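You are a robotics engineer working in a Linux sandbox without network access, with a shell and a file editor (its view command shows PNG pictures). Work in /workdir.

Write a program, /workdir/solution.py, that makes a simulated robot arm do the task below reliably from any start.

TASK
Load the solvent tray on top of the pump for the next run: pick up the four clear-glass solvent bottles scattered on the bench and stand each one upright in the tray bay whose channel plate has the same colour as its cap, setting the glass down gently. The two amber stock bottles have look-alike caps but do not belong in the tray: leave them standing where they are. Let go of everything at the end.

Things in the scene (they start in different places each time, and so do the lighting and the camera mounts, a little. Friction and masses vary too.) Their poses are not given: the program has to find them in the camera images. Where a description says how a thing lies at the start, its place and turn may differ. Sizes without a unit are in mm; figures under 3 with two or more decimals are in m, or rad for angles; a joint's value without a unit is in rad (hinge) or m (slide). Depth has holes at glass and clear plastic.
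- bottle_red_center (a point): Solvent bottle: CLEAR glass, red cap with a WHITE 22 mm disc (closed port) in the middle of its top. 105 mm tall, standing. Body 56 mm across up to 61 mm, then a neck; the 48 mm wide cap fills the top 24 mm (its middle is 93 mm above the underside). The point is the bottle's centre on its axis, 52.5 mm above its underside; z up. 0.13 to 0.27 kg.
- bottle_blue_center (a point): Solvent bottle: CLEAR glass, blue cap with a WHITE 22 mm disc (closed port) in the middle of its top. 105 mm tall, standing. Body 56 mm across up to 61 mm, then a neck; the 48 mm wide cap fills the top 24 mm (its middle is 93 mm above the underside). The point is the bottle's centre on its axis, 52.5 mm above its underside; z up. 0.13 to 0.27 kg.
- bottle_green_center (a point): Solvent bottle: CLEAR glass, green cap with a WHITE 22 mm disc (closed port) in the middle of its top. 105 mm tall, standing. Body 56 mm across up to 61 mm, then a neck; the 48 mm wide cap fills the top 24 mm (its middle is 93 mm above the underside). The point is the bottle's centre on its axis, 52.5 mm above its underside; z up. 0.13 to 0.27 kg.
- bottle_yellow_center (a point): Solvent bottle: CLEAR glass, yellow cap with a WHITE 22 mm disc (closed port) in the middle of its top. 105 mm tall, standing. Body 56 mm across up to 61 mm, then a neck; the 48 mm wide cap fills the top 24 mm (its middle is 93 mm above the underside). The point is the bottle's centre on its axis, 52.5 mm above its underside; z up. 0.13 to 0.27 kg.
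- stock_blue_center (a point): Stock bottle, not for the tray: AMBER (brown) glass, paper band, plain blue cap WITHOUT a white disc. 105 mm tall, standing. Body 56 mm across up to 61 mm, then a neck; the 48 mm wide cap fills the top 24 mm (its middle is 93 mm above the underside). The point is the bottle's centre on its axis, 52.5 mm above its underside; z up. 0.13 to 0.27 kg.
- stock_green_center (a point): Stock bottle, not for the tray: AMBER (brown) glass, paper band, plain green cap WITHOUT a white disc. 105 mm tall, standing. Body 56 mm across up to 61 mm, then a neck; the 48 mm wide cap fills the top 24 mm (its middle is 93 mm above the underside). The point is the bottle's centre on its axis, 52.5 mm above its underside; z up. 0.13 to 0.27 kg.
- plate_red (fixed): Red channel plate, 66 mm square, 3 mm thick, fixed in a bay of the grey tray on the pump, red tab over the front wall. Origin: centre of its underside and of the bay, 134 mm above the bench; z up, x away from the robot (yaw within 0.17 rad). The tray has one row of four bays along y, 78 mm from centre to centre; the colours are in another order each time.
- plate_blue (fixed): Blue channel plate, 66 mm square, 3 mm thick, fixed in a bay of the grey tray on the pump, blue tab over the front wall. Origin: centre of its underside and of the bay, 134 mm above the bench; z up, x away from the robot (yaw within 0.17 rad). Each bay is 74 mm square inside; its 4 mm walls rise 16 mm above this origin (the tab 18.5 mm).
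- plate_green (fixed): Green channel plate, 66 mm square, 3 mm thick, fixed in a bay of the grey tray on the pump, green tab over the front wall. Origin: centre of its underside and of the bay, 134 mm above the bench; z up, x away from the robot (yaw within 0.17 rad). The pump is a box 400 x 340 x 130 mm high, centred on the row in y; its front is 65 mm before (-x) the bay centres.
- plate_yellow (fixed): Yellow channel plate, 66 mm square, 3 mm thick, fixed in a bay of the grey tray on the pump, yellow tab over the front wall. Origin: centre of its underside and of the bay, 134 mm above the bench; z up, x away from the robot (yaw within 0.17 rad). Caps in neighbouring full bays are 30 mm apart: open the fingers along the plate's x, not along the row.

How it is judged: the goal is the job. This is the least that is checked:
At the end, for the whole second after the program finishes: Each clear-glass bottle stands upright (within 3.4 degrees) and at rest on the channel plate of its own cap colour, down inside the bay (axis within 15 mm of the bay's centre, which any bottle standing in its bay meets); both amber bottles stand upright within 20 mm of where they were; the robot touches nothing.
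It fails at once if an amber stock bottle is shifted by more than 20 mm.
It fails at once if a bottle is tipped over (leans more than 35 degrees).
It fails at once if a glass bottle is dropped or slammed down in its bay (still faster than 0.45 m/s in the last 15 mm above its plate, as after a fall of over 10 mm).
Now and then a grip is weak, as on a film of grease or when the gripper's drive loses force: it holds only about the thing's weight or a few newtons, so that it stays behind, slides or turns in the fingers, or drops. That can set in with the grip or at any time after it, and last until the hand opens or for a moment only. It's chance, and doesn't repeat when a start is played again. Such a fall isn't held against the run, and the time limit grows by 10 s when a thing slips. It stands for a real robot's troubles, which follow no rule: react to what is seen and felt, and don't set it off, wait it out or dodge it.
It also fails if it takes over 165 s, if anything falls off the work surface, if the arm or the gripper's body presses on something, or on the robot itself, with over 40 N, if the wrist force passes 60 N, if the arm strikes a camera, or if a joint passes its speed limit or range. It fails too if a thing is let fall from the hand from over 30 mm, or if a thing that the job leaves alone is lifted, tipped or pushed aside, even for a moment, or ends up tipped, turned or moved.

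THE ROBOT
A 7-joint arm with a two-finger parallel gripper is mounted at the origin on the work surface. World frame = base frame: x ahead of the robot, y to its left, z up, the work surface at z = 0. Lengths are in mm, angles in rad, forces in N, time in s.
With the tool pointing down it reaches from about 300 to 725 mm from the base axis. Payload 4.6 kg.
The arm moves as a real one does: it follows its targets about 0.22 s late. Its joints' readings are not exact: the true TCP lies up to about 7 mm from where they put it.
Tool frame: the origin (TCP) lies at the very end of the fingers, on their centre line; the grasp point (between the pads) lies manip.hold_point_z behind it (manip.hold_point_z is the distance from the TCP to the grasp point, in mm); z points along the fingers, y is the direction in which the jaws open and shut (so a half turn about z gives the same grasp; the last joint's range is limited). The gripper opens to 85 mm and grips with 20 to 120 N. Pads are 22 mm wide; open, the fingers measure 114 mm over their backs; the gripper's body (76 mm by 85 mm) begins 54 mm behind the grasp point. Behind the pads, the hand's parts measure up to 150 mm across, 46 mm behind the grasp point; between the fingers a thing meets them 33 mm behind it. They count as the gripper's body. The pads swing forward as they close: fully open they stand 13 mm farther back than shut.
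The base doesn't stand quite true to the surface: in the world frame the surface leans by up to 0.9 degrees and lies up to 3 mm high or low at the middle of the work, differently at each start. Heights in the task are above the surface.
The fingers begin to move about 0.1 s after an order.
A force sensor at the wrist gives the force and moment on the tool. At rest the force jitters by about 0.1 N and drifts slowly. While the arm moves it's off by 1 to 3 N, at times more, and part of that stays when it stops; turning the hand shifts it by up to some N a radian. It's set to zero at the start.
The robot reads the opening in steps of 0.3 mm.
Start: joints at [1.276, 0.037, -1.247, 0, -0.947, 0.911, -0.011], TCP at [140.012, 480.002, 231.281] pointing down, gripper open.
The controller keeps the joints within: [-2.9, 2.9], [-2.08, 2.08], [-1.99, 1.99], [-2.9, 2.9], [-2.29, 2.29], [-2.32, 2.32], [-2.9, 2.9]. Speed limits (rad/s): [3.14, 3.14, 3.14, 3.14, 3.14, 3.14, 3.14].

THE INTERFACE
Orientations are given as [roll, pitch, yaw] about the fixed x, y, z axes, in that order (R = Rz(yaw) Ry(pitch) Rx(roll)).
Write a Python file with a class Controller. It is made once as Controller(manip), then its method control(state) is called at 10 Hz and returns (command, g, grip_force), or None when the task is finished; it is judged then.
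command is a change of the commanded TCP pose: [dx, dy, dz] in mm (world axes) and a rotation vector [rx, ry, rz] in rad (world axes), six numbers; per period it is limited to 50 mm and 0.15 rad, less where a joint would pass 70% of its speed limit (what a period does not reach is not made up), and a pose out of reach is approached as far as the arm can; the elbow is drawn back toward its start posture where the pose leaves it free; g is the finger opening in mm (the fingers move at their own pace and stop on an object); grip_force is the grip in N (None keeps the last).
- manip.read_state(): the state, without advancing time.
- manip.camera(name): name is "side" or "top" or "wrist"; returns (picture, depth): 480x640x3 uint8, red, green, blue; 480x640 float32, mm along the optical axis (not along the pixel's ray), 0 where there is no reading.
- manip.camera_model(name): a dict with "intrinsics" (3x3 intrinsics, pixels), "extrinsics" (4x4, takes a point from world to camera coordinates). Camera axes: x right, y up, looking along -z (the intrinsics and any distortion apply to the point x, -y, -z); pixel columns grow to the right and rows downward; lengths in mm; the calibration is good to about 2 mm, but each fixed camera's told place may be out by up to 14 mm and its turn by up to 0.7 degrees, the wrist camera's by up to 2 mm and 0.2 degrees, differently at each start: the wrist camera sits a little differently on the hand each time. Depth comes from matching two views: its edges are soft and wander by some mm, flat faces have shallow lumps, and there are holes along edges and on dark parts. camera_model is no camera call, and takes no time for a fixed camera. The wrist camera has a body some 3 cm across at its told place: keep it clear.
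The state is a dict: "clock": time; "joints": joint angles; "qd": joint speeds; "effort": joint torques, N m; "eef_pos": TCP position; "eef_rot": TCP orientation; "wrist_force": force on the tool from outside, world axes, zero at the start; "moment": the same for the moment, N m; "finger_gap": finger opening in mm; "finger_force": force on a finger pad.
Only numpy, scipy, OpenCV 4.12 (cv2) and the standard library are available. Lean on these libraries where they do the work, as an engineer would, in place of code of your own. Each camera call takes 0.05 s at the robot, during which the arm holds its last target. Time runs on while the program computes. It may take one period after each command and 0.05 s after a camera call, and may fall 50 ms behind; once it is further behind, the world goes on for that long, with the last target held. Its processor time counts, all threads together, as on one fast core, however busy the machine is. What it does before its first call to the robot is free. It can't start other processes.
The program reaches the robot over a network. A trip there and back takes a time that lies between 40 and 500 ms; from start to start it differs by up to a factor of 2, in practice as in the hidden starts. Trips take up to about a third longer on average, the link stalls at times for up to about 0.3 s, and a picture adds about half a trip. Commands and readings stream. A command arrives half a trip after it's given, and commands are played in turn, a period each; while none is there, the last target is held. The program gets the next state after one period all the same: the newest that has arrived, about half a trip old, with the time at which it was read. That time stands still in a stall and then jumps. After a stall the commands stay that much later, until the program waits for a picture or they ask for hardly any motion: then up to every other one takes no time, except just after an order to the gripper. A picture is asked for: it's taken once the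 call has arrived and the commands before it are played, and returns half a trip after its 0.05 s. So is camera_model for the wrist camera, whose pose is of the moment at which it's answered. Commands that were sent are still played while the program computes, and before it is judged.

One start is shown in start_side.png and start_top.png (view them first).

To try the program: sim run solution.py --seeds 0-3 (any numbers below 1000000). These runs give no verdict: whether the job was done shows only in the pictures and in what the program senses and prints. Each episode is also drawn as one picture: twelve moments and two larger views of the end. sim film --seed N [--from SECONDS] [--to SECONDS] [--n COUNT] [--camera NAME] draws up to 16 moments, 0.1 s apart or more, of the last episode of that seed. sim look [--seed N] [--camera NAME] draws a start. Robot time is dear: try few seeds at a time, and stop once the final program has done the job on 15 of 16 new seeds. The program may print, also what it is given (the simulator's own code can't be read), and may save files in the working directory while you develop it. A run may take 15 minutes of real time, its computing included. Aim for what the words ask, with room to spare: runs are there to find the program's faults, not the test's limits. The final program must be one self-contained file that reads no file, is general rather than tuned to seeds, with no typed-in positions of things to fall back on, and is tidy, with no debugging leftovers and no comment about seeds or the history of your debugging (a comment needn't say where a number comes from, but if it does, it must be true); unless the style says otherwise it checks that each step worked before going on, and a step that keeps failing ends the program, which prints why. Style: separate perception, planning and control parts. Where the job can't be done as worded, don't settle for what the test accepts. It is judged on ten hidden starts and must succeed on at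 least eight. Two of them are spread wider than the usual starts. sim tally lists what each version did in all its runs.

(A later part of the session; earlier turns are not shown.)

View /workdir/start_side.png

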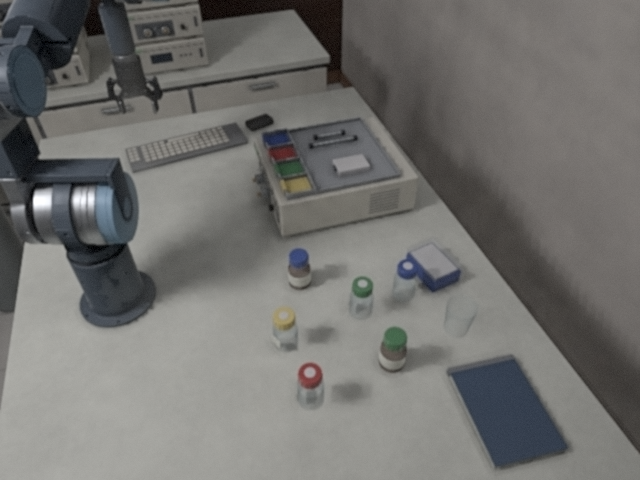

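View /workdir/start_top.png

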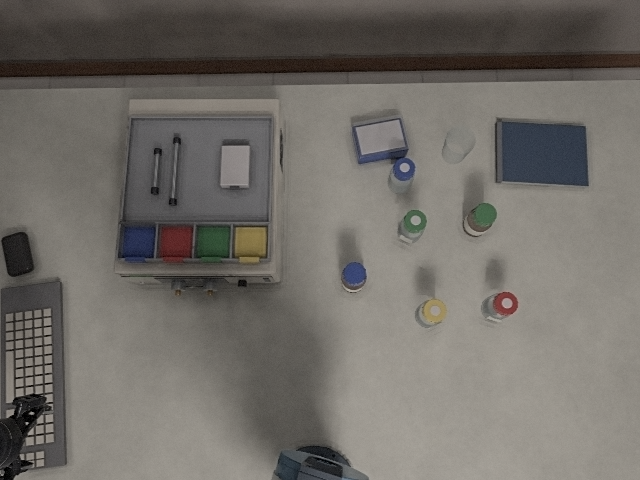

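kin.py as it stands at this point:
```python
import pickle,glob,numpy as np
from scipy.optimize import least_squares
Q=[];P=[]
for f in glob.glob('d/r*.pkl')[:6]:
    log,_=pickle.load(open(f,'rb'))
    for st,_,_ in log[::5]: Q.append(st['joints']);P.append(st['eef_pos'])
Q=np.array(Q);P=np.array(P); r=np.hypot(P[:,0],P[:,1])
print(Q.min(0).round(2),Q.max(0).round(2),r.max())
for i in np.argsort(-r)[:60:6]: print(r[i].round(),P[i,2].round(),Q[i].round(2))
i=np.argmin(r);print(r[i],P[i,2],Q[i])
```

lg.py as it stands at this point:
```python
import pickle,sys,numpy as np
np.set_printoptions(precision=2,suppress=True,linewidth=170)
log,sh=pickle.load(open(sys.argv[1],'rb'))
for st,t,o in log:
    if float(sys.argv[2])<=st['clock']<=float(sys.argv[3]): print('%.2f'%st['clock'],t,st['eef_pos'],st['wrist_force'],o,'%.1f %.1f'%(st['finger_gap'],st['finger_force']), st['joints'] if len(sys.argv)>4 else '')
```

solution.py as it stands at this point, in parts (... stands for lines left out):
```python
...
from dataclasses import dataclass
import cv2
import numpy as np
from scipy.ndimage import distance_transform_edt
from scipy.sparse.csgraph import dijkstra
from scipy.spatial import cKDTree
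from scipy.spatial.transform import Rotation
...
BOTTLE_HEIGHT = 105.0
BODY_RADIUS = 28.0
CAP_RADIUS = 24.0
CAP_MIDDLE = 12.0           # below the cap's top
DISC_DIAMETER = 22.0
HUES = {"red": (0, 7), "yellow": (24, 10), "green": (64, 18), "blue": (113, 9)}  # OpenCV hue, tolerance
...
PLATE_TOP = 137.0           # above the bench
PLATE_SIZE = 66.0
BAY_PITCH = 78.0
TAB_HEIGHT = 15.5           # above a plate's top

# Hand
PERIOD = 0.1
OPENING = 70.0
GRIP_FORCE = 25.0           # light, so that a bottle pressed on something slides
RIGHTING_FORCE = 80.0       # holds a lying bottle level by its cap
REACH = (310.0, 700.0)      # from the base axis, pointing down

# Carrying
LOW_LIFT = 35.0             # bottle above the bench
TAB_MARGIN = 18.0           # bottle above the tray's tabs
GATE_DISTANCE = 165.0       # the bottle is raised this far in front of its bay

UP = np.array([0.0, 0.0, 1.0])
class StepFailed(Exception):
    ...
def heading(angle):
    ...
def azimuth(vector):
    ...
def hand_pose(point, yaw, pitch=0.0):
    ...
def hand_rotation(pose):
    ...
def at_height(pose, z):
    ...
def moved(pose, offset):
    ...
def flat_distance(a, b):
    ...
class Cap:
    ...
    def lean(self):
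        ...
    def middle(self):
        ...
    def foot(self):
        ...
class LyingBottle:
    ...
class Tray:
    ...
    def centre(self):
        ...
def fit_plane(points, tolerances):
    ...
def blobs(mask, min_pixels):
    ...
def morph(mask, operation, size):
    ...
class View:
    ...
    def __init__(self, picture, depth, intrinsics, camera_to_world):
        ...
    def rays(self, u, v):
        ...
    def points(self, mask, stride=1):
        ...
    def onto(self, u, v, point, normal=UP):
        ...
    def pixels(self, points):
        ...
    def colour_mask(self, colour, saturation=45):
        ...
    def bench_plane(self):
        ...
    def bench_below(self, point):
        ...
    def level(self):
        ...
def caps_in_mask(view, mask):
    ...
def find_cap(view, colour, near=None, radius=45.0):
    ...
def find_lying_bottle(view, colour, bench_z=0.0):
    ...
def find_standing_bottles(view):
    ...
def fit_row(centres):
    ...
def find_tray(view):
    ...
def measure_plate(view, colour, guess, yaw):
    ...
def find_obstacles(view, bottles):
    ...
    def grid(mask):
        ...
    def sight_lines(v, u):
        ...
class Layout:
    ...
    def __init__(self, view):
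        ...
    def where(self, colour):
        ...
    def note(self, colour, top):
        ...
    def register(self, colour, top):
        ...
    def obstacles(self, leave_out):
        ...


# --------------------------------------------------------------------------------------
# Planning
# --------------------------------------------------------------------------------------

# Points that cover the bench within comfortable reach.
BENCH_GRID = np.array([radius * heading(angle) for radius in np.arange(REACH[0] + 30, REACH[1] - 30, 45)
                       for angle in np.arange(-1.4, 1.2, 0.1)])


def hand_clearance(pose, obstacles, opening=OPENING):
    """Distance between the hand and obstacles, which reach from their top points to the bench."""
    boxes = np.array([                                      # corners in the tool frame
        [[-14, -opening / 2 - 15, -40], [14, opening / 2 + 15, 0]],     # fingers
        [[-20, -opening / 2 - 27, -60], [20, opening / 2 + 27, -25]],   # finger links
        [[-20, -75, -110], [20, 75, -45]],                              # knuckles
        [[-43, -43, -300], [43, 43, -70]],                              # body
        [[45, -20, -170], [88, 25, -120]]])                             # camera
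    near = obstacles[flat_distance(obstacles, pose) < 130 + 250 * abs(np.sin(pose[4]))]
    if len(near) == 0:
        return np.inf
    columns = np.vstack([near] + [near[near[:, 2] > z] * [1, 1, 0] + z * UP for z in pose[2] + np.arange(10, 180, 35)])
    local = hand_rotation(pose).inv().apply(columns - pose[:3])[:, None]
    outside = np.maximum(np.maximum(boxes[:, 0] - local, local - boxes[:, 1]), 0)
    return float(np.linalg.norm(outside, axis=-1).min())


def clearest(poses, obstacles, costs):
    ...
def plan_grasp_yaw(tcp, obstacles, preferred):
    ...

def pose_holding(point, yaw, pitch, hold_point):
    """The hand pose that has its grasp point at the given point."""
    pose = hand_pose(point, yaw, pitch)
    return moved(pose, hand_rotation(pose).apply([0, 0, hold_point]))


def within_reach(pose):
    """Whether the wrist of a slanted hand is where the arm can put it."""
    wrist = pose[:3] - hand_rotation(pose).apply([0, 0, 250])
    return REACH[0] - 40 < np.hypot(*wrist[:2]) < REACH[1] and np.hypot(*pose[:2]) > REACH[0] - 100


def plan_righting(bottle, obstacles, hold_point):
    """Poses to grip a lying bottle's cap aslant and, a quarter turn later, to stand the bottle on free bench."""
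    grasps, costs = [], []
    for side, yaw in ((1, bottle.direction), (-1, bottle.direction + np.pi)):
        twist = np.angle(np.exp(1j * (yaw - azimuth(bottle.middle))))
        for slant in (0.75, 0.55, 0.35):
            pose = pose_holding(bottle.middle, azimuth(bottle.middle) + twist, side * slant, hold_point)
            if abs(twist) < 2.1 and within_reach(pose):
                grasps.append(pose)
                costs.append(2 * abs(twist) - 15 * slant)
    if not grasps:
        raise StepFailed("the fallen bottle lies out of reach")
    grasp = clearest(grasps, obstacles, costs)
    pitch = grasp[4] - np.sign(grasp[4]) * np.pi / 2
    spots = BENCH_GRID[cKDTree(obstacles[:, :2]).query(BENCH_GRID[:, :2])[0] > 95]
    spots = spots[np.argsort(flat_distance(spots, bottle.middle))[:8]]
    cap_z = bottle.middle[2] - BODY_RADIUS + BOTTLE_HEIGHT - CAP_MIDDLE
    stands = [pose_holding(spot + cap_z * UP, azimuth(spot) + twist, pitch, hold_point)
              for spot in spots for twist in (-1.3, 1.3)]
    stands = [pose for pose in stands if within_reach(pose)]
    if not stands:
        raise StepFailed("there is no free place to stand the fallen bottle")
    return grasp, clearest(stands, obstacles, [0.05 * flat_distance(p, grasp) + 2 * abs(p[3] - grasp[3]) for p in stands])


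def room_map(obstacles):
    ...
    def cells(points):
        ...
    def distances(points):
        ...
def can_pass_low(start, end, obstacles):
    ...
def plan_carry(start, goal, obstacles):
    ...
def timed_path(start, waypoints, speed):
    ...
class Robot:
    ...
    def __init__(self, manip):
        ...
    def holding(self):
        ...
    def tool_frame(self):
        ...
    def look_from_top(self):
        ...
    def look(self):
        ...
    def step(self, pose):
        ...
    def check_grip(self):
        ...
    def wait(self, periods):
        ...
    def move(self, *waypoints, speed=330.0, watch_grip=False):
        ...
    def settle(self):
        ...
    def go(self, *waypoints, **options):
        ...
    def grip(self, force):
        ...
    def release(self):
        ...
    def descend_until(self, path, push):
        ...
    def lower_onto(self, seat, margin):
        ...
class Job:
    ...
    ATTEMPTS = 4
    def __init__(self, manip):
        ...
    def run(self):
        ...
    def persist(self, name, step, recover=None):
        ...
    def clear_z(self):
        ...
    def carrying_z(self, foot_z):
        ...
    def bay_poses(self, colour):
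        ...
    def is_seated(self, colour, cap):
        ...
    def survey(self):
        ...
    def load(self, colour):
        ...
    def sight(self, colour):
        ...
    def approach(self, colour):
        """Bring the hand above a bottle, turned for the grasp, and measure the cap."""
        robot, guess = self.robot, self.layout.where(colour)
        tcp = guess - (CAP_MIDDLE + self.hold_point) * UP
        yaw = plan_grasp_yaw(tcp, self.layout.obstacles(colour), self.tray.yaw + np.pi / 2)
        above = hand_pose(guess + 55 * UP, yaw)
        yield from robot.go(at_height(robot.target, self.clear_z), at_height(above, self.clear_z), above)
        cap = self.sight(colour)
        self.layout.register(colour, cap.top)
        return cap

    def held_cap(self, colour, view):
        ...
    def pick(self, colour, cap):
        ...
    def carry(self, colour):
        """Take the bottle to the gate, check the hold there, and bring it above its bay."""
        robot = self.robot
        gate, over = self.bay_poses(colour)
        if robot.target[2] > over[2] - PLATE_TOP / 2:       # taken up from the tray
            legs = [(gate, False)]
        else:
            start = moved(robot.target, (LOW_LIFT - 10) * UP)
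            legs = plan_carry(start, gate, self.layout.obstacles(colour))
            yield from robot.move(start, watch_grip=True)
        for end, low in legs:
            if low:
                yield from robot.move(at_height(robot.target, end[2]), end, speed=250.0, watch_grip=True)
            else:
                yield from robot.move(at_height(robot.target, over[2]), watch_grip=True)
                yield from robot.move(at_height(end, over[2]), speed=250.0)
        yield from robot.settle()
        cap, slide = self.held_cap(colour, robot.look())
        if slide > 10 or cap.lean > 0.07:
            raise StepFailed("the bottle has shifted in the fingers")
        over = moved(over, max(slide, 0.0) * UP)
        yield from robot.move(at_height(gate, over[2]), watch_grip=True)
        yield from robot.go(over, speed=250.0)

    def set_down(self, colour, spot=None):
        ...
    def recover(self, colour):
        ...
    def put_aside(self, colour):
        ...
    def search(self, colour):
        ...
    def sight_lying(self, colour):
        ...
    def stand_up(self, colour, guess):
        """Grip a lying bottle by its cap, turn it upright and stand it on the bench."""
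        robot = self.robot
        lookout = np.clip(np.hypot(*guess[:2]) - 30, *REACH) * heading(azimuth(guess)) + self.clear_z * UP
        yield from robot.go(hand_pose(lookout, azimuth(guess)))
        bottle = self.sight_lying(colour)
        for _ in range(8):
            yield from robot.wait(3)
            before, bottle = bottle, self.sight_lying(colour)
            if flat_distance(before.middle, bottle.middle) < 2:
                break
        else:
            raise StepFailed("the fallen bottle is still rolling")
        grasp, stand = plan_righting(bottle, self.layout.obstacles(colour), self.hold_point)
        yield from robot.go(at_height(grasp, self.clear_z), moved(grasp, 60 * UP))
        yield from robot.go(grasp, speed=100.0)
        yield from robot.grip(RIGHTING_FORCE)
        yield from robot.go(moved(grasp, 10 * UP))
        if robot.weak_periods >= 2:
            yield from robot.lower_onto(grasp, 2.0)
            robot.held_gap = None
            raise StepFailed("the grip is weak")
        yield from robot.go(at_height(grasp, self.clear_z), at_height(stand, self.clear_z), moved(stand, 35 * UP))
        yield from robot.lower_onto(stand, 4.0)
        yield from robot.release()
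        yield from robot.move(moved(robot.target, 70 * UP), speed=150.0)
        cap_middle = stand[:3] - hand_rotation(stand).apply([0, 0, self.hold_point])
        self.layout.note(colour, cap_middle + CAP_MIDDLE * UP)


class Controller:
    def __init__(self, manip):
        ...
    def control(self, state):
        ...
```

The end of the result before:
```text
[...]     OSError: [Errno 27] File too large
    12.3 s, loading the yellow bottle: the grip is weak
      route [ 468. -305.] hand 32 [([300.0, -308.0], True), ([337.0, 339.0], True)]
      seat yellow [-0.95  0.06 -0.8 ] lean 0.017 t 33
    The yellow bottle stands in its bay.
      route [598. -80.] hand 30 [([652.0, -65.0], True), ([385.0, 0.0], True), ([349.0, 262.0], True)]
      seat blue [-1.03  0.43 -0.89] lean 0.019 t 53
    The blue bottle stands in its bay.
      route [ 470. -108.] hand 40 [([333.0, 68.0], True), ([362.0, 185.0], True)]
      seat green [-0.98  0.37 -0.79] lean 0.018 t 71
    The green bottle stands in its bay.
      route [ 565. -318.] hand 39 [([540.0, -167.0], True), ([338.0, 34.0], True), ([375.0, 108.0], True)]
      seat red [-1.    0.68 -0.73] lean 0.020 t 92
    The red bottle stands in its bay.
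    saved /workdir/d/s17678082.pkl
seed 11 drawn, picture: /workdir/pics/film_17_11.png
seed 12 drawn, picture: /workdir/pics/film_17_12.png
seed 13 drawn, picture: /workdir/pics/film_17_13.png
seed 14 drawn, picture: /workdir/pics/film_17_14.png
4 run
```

```bash
cd /workdir; rm d/s*.pkl; python3 - <<'E'
s=open('rec.txt').read()
s=s.replace("v.__dict__.copy(),self.manip.last","dict(depth=(v.depth*16).clip(0,65535).astype('u2'),K=v.intrinsics,R=v.rotation,o=v.origin),self.manip.last").replace("(s.log,_SH)","(s.log,_SH[:1]+_SH[1:][-30:])")
open('rec.txt','w').write(s)
E
cat > inj.txt <<'E'
_carry=Job.carry; _n=[0]
def _c(self,colour):
    r=self.robot; _n[0]+=1
    if _n[0] in (1,3,5):
        yd={1:60,3:0,5:-60}[_n[0]]
        yield from r.go(at_height(r.target,240),hand_pose([400,-220,240],1.57))
        for cmd in r.move(hand_pose([370,420,240],1.57)):
            if r.target[1]>yd: r.opening=49. if r.target[1]<yd+60 else 0.
            yield cmd
    yield from _carry(self,colour)
Job.carry=_c
E
cat solution.py inj.txt rec.txt > dev.py; sim run dev.py --seeds 9 | cut -c1-260
```

```text
seed 9: ran (41.91 s)
  peaks (forces smoothed over 0.04 s; joint_speed as a share of its limit): {'wrist_N': 12.77, 'joint_speed': 0.28}
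  printed:
    16.0 s, loading the yellow bottle: the bottle slipped out of the fingers
    24.2 s, loading the yellow bottle: the fallen bottle lies out of reach
    32.3 s, loading the yellow bottle: the fallen bottle lies out of reach
    40.4 s, loading the yellow bottle: the fallen bottle lies out of reach
    Stopped: loading the yellow bottle failed 4 times
    saved /workdir/d/s17745017.pkl
seed 9 drawn, picture: /workdir/pics/film_18_9.png
1 run
```

View /workdir/pics/film_18_9.png

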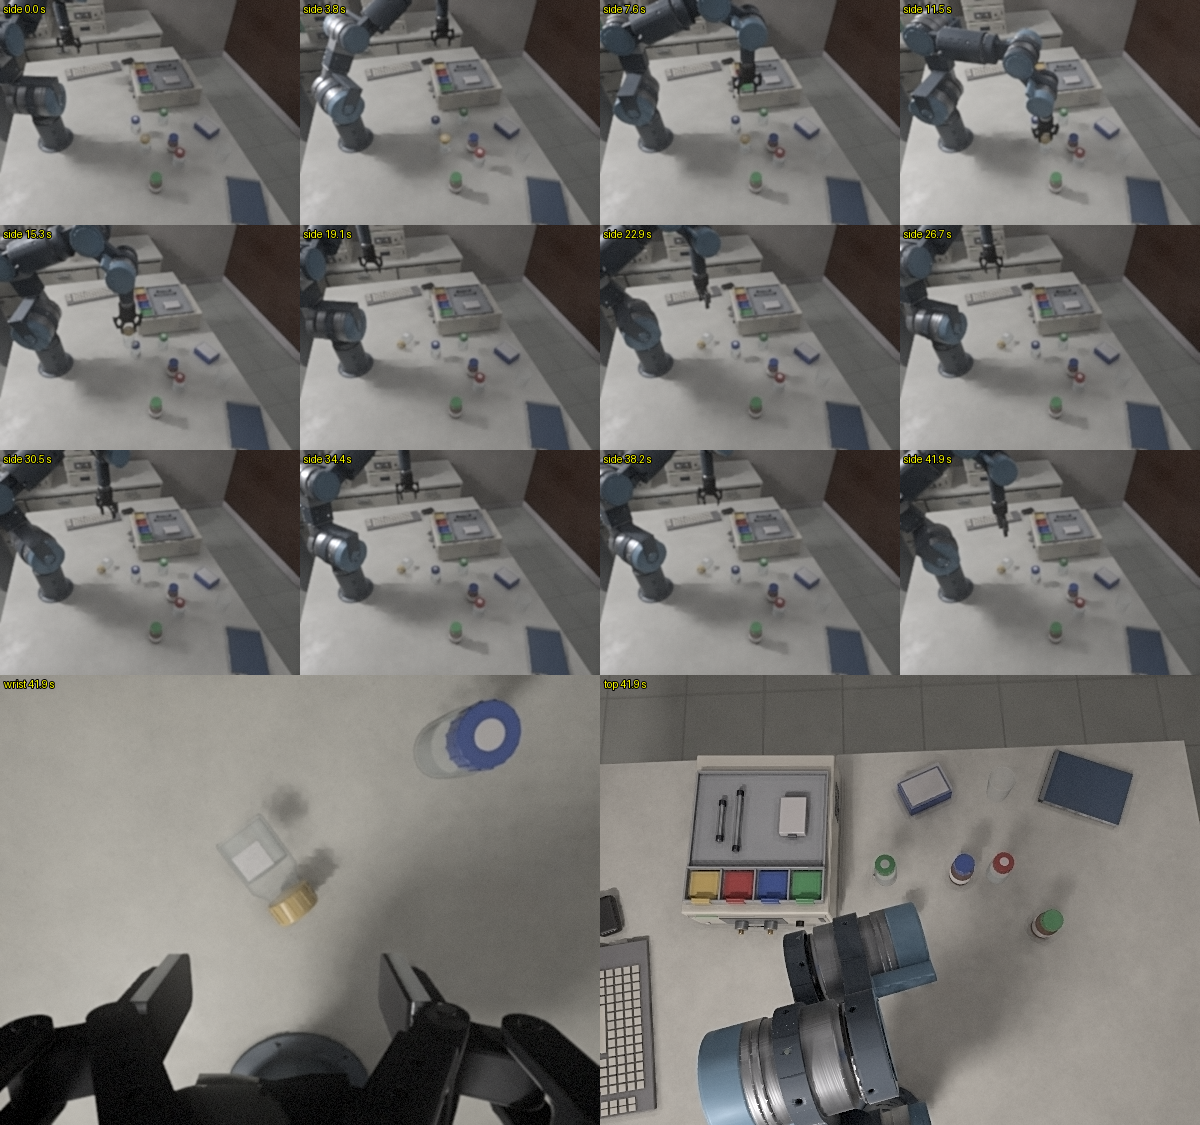

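```bash
cd /workdir; cat > kin.py <<'E'
import pickle,glob,numpy as np
from scipy.optimize import least_squares
np.set_printoptions(precision=2,suppress=True,linewidth=150)
Q=[];P=[]
for f in glob.glob('d/r*.pkl')[:8]+glob.glob('d/s*.pkl'):
    log,_=pickle.load(open(f,'rb'))
    for st,_,_ in log[::5]: Q.append(st['joints']);P.append(st['eef_pos'])
Q=np.array(Q);P=np.array(P)
r=P[:,0]*np.cos(Q[:,0])+P[:,1]*np.sin(Q[:,0]); l=-P[:,0]*np.sin(Q[:,0])+P[:,1]*np.cos(Q[:,0]); print('lat',l.mean(),l.std())
a=Q[:,1];b=a-Q[:,2];c=b-Q[:,4]
w=P[:,2]+1j*r
A=np.c_[np.ones(len(a)),np.exp(1j*a),np.exp(1j*b),np.exp(1j*c)]
x=np.linalg.lstsq(A,w,rcond=None)[0]; print(x,abs(A@x-w).std())
i=np.argsort(r)[:40:8]; print(np.c_[r[i],P[i,2],Q[i]])
E
python3 kin.py
```

```text
lat 5.636904820128033 0.036447156690472764
[-72.77+0.27j 277.3 -0.22j 396.3 -0.31j 139.02+0.32j] 0.21921764725605178
[[309.9  274.12   0.22  -0.51  -1.56   0.    -1.26   0.83  -0.02]
 [319.49 274.85   0.26  -0.48  -1.54  -0.    -1.24   0.84  -0.04]
 [365.29 239.77   0.3   -0.37  -1.55  -0.    -1.17   0.8   -1.27]
 [389.97 274.95   0.5   -0.28  -1.4    0.    -1.13   0.88  -0.21]
 [405.5  240.35  -0.58  -0.25  -1.46  -0.    -1.11   0.82  -2.15]]
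```

```bash
cd /workdir; python3 - <<'E'
s=open('solution.py').read()
s=s.replace("for slant in (0.75, 0.55, 0.35)","for slant in (0.75, 0.55, 0.35, 0.2)")
s=s.replace("return REACH[0] - 40 < np.hypot(*wrist[:2]) < REACH[1] and np.hypot(*pose[:2]) > REACH[0] - 100","return all(REACH[0] - 90 < np.hypot(*point[:2]) < REACH[1] + 20 for point in (wrist, pose))")
s=s.replace("""[88, 25, -120]]])                             # camera""","""[88, 25, -120]],                              # camera
        [[-80, -80, -420], [80, 80, -240]]])                            # wrist""").replace("130 + 250 * abs","130 + 350 * abs")
open('solution.py','w').write(s)
E
cat solution.py inj.txt rec.txt > dev.py; sim run dev.py --seeds 9 | cut -c1-260
```

```text
seed 9: ran (84.82 s, 0.05 s of it while the program computed)
  peaks (forces smoothed over 0.04 s; joint_speed as a share of its limit): {'wrist_N': 12.82, 'joint_speed': 0.69}
  printed:
    16.1 s, loading the yellow bottle: the bottle slipped out of the fingers
      righting LyingBottle(middle=array([272.11,  79.83,  32.15]), direction=-2.2776546738526005) (array([276.27,  84.71,  14.58,   0.86,  -0.35]), array([325.33,  82.92,  90.74,   1.6 ,   1.22]))
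    33.6 s, loading the yellow bottle: the arm does not reach its target
      righting LyingBottle(middle=array([272.07,  79.8 ,  32.13]), direction=-2.2776546738526005) (array([276.23,  84.68,  14.56,   0.86,  -0.35]), array([325.33,  82.92,  90.72,   1.6 ,   1.22]))
    57.1 s, loading the yellow bottle: the arm does not reach its target
      righting LyingBottle(middle=array([272.02,  79.7 ,  32.14]), direction=-2.303834612632515) (array([274.5 ,  82.46,  13.81,   0.84,  -0.2 ]), array([325.35,  82.16,  93.43,   1.6 ,   1.37]))
    83.3 s, loading the yellow bottle: the arm does not reach its target
    Stopped: loading the yellow bottle failed 4 times
    saved /workdir/d/s17862834.pkl
seed 9 drawn, picture: /workdir/pics/film_19_9.png
1 run
```

View /workdir/pics/film_19_9.png

```bash
cd /workdir; python3 lg.py d/s17862834.pkl 22 35 j | awk 'NR%3==0'
```

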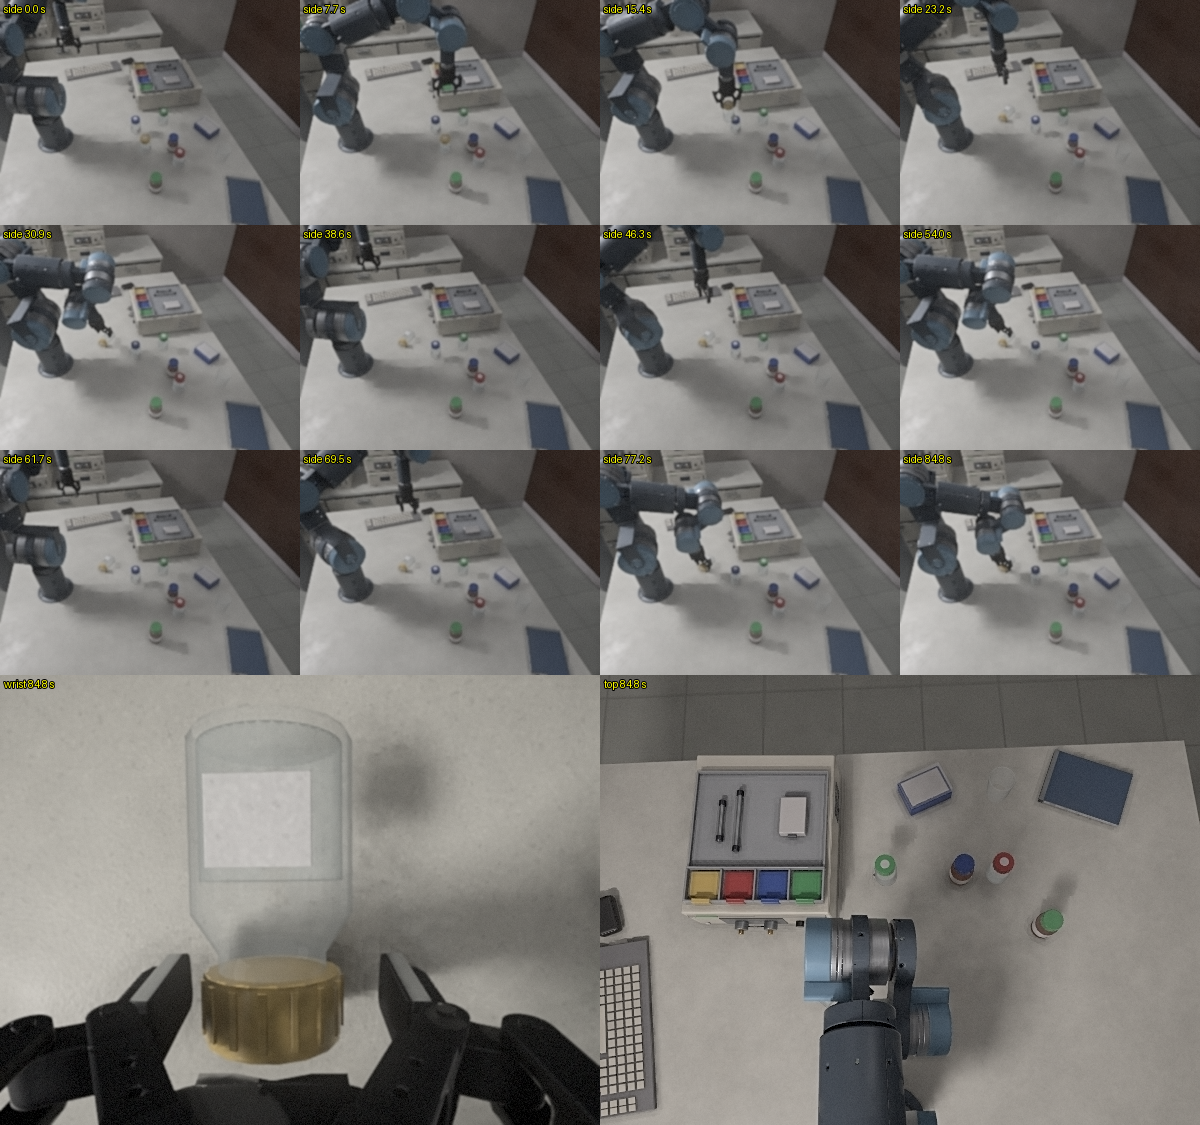

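```text
22.23 [330.81 189.48 274.16   0.69   0.  ] [369.59 311.68 275.48] [-0.39  0.21 -0.62] 70.0 70.0 0.0 [ 0.69  0.   -1.19 -0.   -0.97  0.98 -0.48]
22.53 [308.31 116.79 274.16   0.4    0.  ] [343.41 224.69 275.84] [-0.49 -0.19  0.41] 70.0 70.0 0.0 [ 0.57 -0.22 -1.36 -0.   -1.09  0.9  -0.27]
22.82 [298.43  84.84 274.16   0.28   0.  ] [318.8  146.02 275.39] [-1.68 -1.48  0.65] 70.0 70.0 0.0 [ 0.41 -0.39 -1.48 -0.   -1.19  0.86 -0.11]
23.13 [298.29  84.4  274.16   0.28   0.  ] [302.18  95.91 274.81] [-2.15 -3.06  0.28] 70.0 70.0 0.0 [ 0.29 -0.49 -1.54 -0.   -1.25  0.84 -0.03]
23.43 [298.29  84.4  274.16   0.28   0.  ] [298.71  85.43 274.31] [-1.35 -1.04 -0.16] 70.0 70.0 0.0 [ 0.26 -0.51 -1.56 -0.   -1.26  0.83 -0.02]
23.95 [298.29  84.4  274.16   0.28   0.  ] [298.33  84.5  274.19] [-1.31 -1.31 -0.27] 70.0 70.0 0.0 [ 0.26 -0.51 -1.56 -0.   -1.26  0.83 -0.02]
24.47 [296.07  84.43 274.16   0.34  -0.04] [298.25  84.46 274.12] [-1.22 -1.54 -0.17] 70.0 70.0 0.0 [ 0.26 -0.51 -1.56 -0.   -1.26  0.83 -0.02]
24.77 [290.29  84.51 274.16   0.49  -0.13] [297.4   84.22 274.37] [-1.18 -1.22 -0.02] 70.0 70.0 0.0 [ 0.26 -0.54 -1.57  0.   -1.27  0.82 -0.05]
25.07 [283.3   84.61 274.16   0.68  -0.24] [292.94  84.02 274.44] [-0.85 -1.11  0.12] 70.0 70.0 0.0 [ 0.23 -0.63 -1.63  0.02 -1.3   0.76 -0.18]
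25.37 [277.92  84.68 274.15   0.82  -0.32] [285.82  83.53 274.27] [-0.85 -1.49  0.45] 70.0 70.0 0.0 [ 0.1  -0.77 -1.72  0.1  -1.34  0.69 -0.44]
25.67 [276.27  84.71 235.3    0.86  -0.35] [278.95  84.3  273.84] [-0.48 -1.05  0.07] 70.0 70.0 0.0 [-0.14 -0.88 -1.79  0.26 -1.38  0.66 -0.77]
25.97 [276.27  84.71 150.25   0.86  -0.35] [276.92  85.22 255.68] [-0.47 -0.55  0.82] 70.0 70.0 0.0 [-0.32 -0.94 -1.87  0.35 -1.42  0.63 -0.98]
26.27 [276.27  84.71  83.49   0.86  -0.35] [280.02  85.18 191.21] [-0.04 -0.49 -0.9 ] 70.0 70.0 0.0 [-0.33 -0.9  -1.97  0.35 -1.61  0.3  -1.05]
26.57 [276.27  84.71  74.58   0.86  -0.35] [279.79  86.32 130.05] [-0.31 -0.73 -0.33] 70.0 70.0 0.0 [-0.3  -0.65 -1.99  0.33 -1.98 -0.33 -1.11]
26.86 [276.27  84.71  74.58   0.86  -0.35] [277.52  86.44 105.25] [-0.59 -0.58 -0.57] 70.0 70.0 0.0 [-0.27 -0.47 -1.99  0.32 -2.22 -0.75 -1.14]
27.17 [276.27  84.71  74.58   0.86  -0.35] [278.32  85.71 102.74] [-0.54 -1.11 -0.06] 70.0 70.0 0.0 [-0.26 -0.44 -1.99  0.32 -2.25 -0.8  -1.14]
27.47 [276.27  84.71  74.58   0.86  -0.35] [278.07  85.73 102.39] [-0.3  -1.05  0.22] 70.0 70.0 0.0 [-0.26 -0.44 -1.99  0.32 -2.25 -0.81 -1.14]
27.77 [276.27  84.71  74.58   0.86  -0.35] [277.98  85.73 102.32] [-0.42 -0.82 -0.07] 70.0 70.0 0.0 [-0.26 -0.44 -1.99  0.32 -2.25 -0.81 -1.14]
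28.06 [276.27  84.71  74.58   0.86  -0.35] [277.95  85.73 102.31] [-0.63 -1.    0.  ] 70.0 70.0 0.0 [-0.26 -0.44 -1.99  0.32 -2.25 -0.81 -1.14]
28.37 [276.27  84.71  74.58   0.86  -0.35] [277.95  85.73 102.31] [-0.35 -0.74 -0.01] 70.0 70.0 0.0 [-0.26 -0.44 -1.99  0.32 -2.25 -0.81 -1.14]
28.67 [276.27  84.71  74.58   0.86  -0.35] [277.95  85.73 102.31] [-0.52 -0.77  0.08] 70.0 70.0 0.0 [-0.26 -0.44 -1.99  0.32 -2.25 -0.81 -1.14]
28.97 [276.27  84.71  74.58   0.86  -0.35] [278.09  85.7  102.33] [-0.58 -1.06  0.03] 70.0 70.0 0.0 [-0.26 -0.44 -1.99  0.32 -2.25 -0.81 -1.14]
29.27 [276.27  84.71  74.58   0.86  -0.35] [281.44  85.1   93.04] [-0.68 -1.54  0.16] 70.0 70.0 0.0 [-0.25 -0.38 -1.99  0.32 -2.28 -0.89 -1.15]
29.56 [276.27  84.71  74.58   0.86  -0.35] [286.96  84.1   82.75] [-0.55 -1.21 -0.29] 70.0 70.0 0.0 [-0.24 -0.33 -1.99  0.32 -2.28 -0.94 -1.15]
29.87 [276.27  84.71  74.58   0.86  -0.35] [287.48  84.01  81.36] [-0.84 -1.07 -0.03] 70.0 70.0 0.0 [-0.24 -0.33 -1.99  0.32 -2.28 -0.95 -1.16]
30.16 [276.27  84.71  74.58   0.86  -0.35] [287.41  84.03  81.19] [-0.78 -0.84 -0.04] 70.0 70.0 0.0 [-0.24 -0.33 -1.99  0.32 -2.28 -0.95 -1.16]
30.47 [276.27  84.71  74.58   0.86  -0.35] [287.37  84.05  81.17] [-0.68 -0.84  0.01] 70.0 70.0 0.0 [-0.24 -0.33 -1.99  0.32 -2.28 -0.95 -1.16]
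30.77 [276.27  84.71  74.58   0.86  -0.35] [287.36  84.04  81.16] [-0.52 -0.91  0.03] 70.0 70.0 0.0 [-0.24 -0.33 -1.99  0.32 -2.28 -0.95 -1.16]
31.07 [276.27  84.71  74.58   0.86  -0.35] [287.36  84.05  81.16] [-0.76 -0.99 -0.1 ] 70.0 70.0 0.0 [-0.24 -0.33 -1.99  0.32 -2.28 -0.95 -1.16]
31.37 [276.27  84.71  74.58   0.86  -0.35] [287.34  84.05  81.16] [-0.78 -1.01  0.18] 70.0 70.0 0.0 [-0.24 -0.33 -1.99  0.32 -2.28 -0.95 -1.16]
31.67 [276.27  84.71  74.58   0.86  -0.35] [287.34  84.05  81.16] [-0.72 -0.58 -0.02] 70.0 70.0 0.0 [-0.24 -0.33 -1.99  0.32 -2.28 -0.95 -1.16]
31.97 [276.27  84.71  74.58   0.86  -0.35] [286.33  84.37  81.02] [-0.37 -1.01 -0.14] 70.0 70.0 0.0 [-0.24 -0.33 -1.99  0.32 -2.28 -0.95 -1.16]
32.26 [276.27  84.71  74.58   0.86  -0.35] [286.06  84.46  80.99] [-0.74 -0.86 -0.23] 70.0 70.0 0.0 [-0.24 -0.33 -1.99  0.32 -2.28 -0.95 -1.16]
32.57 [276.27  84.71  74.58   0.86  -0.35] [286.02  84.47  80.98] [-0.53 -0.92 -0.01] 70.0 70.0 0.0 [-0.24 -0.33 -1.99  0.32 -2.28 -0.95 -1.16]
32.87 [276.27  84.71  74.58   0.86  -0.35] [286.03  84.4   80.98] [-0.36 -1.02 -0.18] 70.0 70.0 0.0 [-0.24 -0.33 -1.99  0.32 -2.28 -0.95 -1.16]
33.17 [276.27  84.71  74.58   0.86  -0.35] [286.03  84.38  80.98] [-0.54 -1.21 -0.24] 70.0 70.0 0.0 [-0.24 -0.33 -1.99  0.32 -2.28 -0.95 -1.16]
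33.47 [276.27  84.71  74.58   0.86  -0.35] [286.04  84.37  80.98] [-0.31 -1.11 -0.15] 70.0 70.0 0.0 [-0.24 -0.33 -1.99  0.32 -2.28 -0.95 -1.16]
33.77 [276.27  84.71  92.05   0.86  -0.35] [286.03  84.38  80.98] [-0.45 -1.12 -0.07] 70.0 70.0 0.0 [-0.24 -0.33 -1.99  0.32 -2.28 -0.95 -1.16]
34.07 [276.27  84.71 167.47   0.86  -0.35] [285.3   84.76  87.28] [-0.47 -0.74 -0.55] 70.0 70.0 0.0 [-0.24 -0.34 -1.98  0.31 -2.28 -0.92 -1.15]
34.37 [276.3   84.78 248.12   0.86  -0.35] [285.4   84.82 140.03] [ 0.27 -0.9  -0.78] 70.0 70.0 0.0 [-0.24 -0.41 -1.85  0.31 -2.28 -0.73 -1.09]
34.67 [287.22 113.6  274.16   0.92  -0.32] [270.23  86.65 220.39] [-1.13 -0.25  0.9 ] 70.0 70.0 0.0 [-0.25 -0.45 -1.62  0.32 -2.27 -0.43 -1.01]
34.97 [314.41 185.31 274.16   1.07  -0.24] [274.8   99.61 270.23] [-1.57 -1.17  0.32] 70.0 70.0 0.0 [-0.17 -0.43 -1.44  0.31 -2.18 -0.19 -0.92]
```

```bash
cd /workdir; python3 - <<'E'
s=open('solution.py').read()
a=s.index('def within_reach'); b=s.index('    if not grasps:')
s=s[:a]+'''def within_reach(pose):
    """Whether the wrist is neither too near the shoulder nor too far from it."""
    wrist = pose[:3] - hand_rotation(pose).apply([0, 0, TOOL_LENGTH])
    return WRIST_SPAN[0] < np.linalg.norm(wrist - SHOULDER_HEIGHT * UP) < WRIST_SPAN[1] and np.hypot(*wrist[:2]) > 220


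def drawn_in(pose):
    """The pose, moved along its radius into the range in which the arm can hold it high up."""
    radius = np.clip(np.hypot(*pose[:2]), *REACH)
    return hand_pose(radius * heading(azimuth(pose)) + pose[2] * UP, *pose[3:])


def plan_righting(bottle, obstacles, hold_point):
    """Poses to grip a lying bottle's cap aslant and, a quarter turn later, to stand the bottle on free bench."""
    grasps, costs = [], []
    # A negative pitch leaves the camera under the hand, which then must keep some slant.
    for pitch in (0.75, 0.5, 0.25, 0.05, -0.25, -0.5, -0.75):
        twist = np.angle(np.sign(pitch) * np.exp(1j * (bottle.direction - azimuth(bottle.middle))))
        pose = pose_holding(bottle.middle, azimuth(bottle.middle) + twist, pitch, hold_point)
        if abs(twist) < 2.75 - abs(pitch) and within_reach(pose):
            grasps.append(pose)
            costs.append(2 * abs(twist) - 15 * abs(pitch))
'''+s[b:]
s=s.replace("REACH = (310.0, 700.0)      # from the base axis, pointing down\n","""
# Arm (approximate)
REACH = (310.0, 680.0)      # comfortable distance of the TCP from the base axis
SHOULDER_HEIGHT = 257.0
TOOL_LENGTH = 330.0         # from the wrist to the TCP
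WRIST_SPAN = (275.0, 780.0)  # from the shoulder to the wrist
""").replace("REACH[1] - 30, 45)","REACH[1], 45)")
s=s.replace("at_height(robot.target, self.clear_z), at_height(above, self.clear_z), above)","drawn_in(at_height(robot.target, self.clear_z)), drawn_in(at_height(above, self.clear_z)),\n                            above)")
s=s.replace("yield from robot.move(at_height(end, over[2]), speed=250.0)","yield from robot.go(at_height(end, over[2]), speed=250.0)")
s=s.replace("""        lookout = np.clip(np.hypot(*guess[:2]) - 30, *REACH) * heading(azimuth(guess)) + self.clear_z * UP
        yield from robot.go(hand_pose(lookout, azimuth(guess)))""","""        lookout = hand_pose(guess - 30 * heading(azimuth(guess)), azimuth(guess))
        yield from robot.go(drawn_in(at_height(lookout, self.clear_z)))""")
s=s.replace("""        yield from robot.go(at_height(grasp, self.clear_z), moved(grasp, 60 * UP))
""","""        yield from robot.move(at_height(grasp, self.clear_z))
        yield from robot.go(moved(grasp, 60 * UP), speed=180.0)
""").replace("""        yield from robot.go(at_height(grasp, self.clear_z), at_height(stand, self.clear_z), moved(stand, 35 * UP))
""","""        yield from robot.go(at_height(grasp, self.clear_z), at_height(stand, self.clear_z), speed=180.0)
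        yield from robot.go(moved(stand, 35 * UP), speed=180.0)
""")
open('solution.py','w').write(s)
E
cat solution.py inj.txt rec.txt > dev.py; sim run dev.py --seeds 9 | cut -c1-260; sed -i 's/hand_pose(\[400,-220,240\]/hand_pose([430,-220,240]/; s/hand_pose(\[370,420,240\]/hand_pose([400,420,240]/; s/{1:60,3:0,5:-60}/{1:20,3:-20,5:-60}/' inj.txt;  cat solution.py inj.txt rec.txt > dev.py; sim run dev.py --seeds 2 | cut -c1-260
```

```text
seed 9: stopped at 175.01 s: out of time (175.01 s, 0.17 s of it while the program computed)
  peaks (forces smoothed over 0.04 s; joint_speed as a share of its limit): {'wrist_N': 15.45, 'joint_speed': 0.69}
  printed:
    16.1 s, loading the yellow bottle: the bottle slipped out of the fingers
      righting LyingBottle(middle=array([272.11,  79.83,  32.15]), direction=-2.2776546738526005) (array([272.72,  80.54,  13.47,  -2.28,   0.05]), array([324.77, 117.77,  96.21,  -0.9 ,  -1.52]))
      route [316. 128.] hand inf [([397.0, 402.0], True)]
      seat yellow [ 0.12  0.13 -1.15] lean 0.006 t 80
    The yellow bottle stands in its bay.
    92.2 s, loading the red bottle: the bottle slipped out of the fingers
      righting LyingBottle(middle=array([292.84, -42.3 ,  32.68]), direction=-2.199114857512855) (array([295.56, -38.56,  14.56,   0.94,  -0.25]), array([331.94,  49.47,  93.05,   1.5 ,   1.32]))
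      route [335.  59.] hand 69 [([393.0, 325.0], True)]
      seat red [ 0.26 -0.07 -1.04] lean 0.006 t 147
    The red bottle stands in its bay.
    157.4 s, loading the blue bottle: the bottle slipped out of the fingers
      route [385. -16.] hand inf [([390.0, 247.0], True)]
seed 9 drawn, picture: /workdir/pics/film_20_9.png
1 run
seed 2: stopped at 175.01 s: out of time (175.01 s, 0.25 s of it while the program computed)
  peaks (forces smoothed over 0.04 s; joint_speed as a share of its limit): {'wrist_N': 20.15, 'joint_speed': 0.52}
  printed:
    16.7 s, loading the green bottle: the bottle slipped out of the fingers
      righting LyingBottle(middle=array([485.61,  -0.76,  30.53]), direction=-1.0471975511965979) (array([479.24,  10.28,  16.85,  -1.05,   0.75]), array([388.03,  25.68,  82.78,  -1.2 ,  -0.82]))
    57.8 s, loading the green bottle: the bottle stayed behind
      route [381.  30.] hand 33 [([355.0, 243.0], True), ([412.0, 356.0], True)]
      seat green [-1.33 -1.63 -0.5 ] lean 0.025 t 77
    The green bottle stands in its bay.
    89.4 s, loading the blue bottle: the bottle slipped out of the fingers
      righting LyingBottle(middle=array([301.77, 150.92,  30.69]), direction=2.696533694331239) (array([309.86, 147.07,  14.28,  -0.45,  -0.5 ]), array([302.96, 145.26,  86.72,  -0.9 ,   1.07]))
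      route [314. 135.] hand inf [([404.0, 278.0], True)]
      seat blue [-1.11 -1.43 -0.6 ] lean 0.024 t 148
    The blue bottle stands in its bay.
    158.4 s, loading the yellow bottle: the bottle slipped out of the fingers
      route [430. -18.] hand 48 [([333.0, 68.0], True), ([397.0, 201.0], True)]
seed 2 drawn, picture: /workdir/pics/film_21_2.png
1 run
```

```bash
cd /workdir; sim film --seed 2 --from 26 --to 59 --n 16 --camera side
```

View /workdir/pics/film_20_9.png

```text
picture: /workdir/pics/part_1_2.png
```

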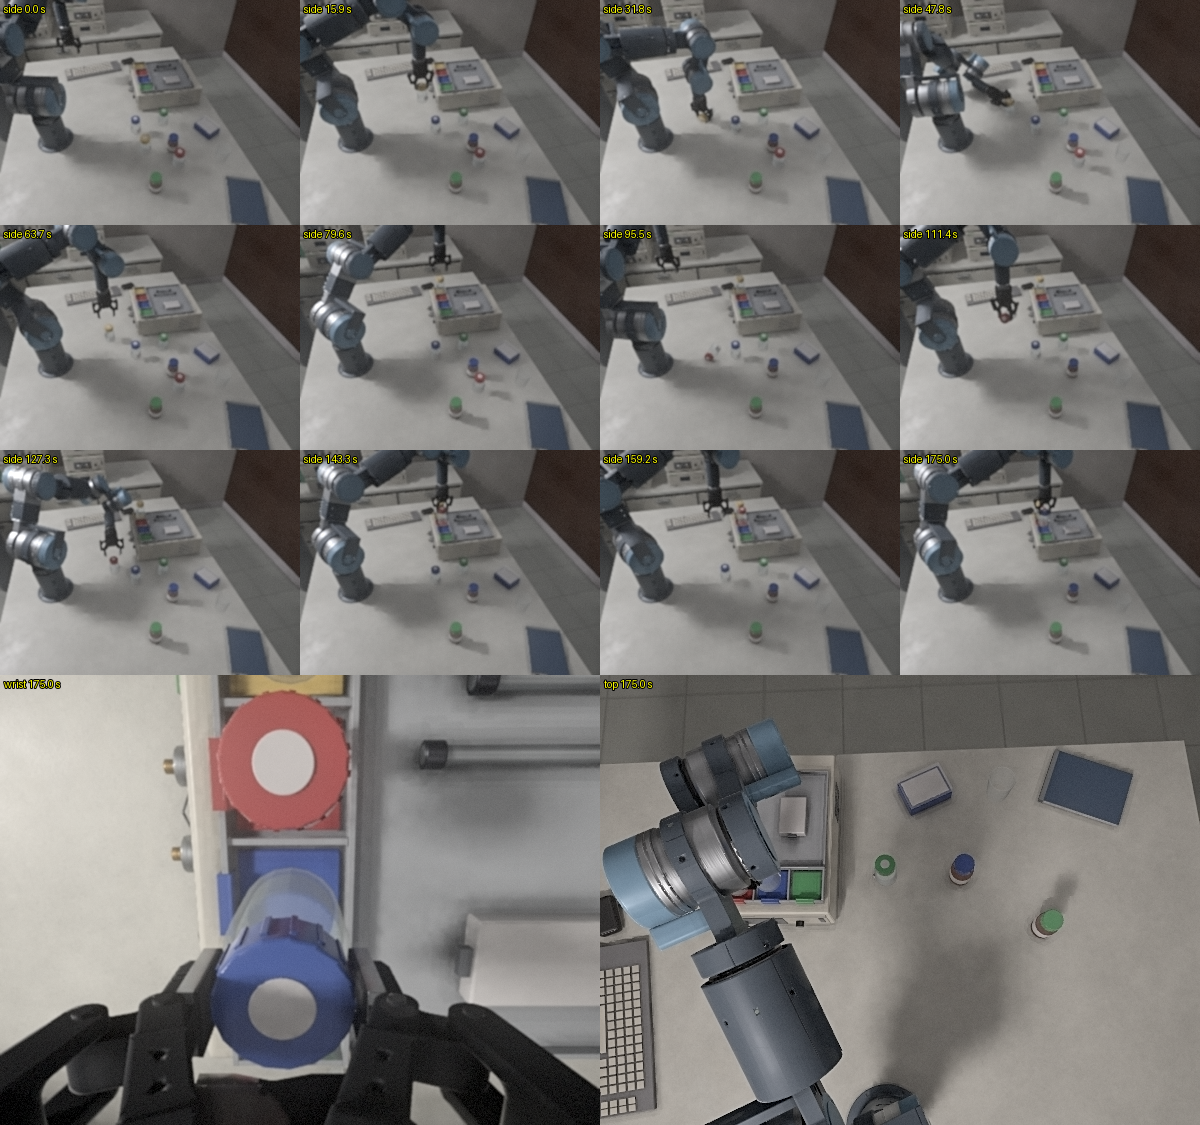

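View /workdir/pics/part_1_2.png

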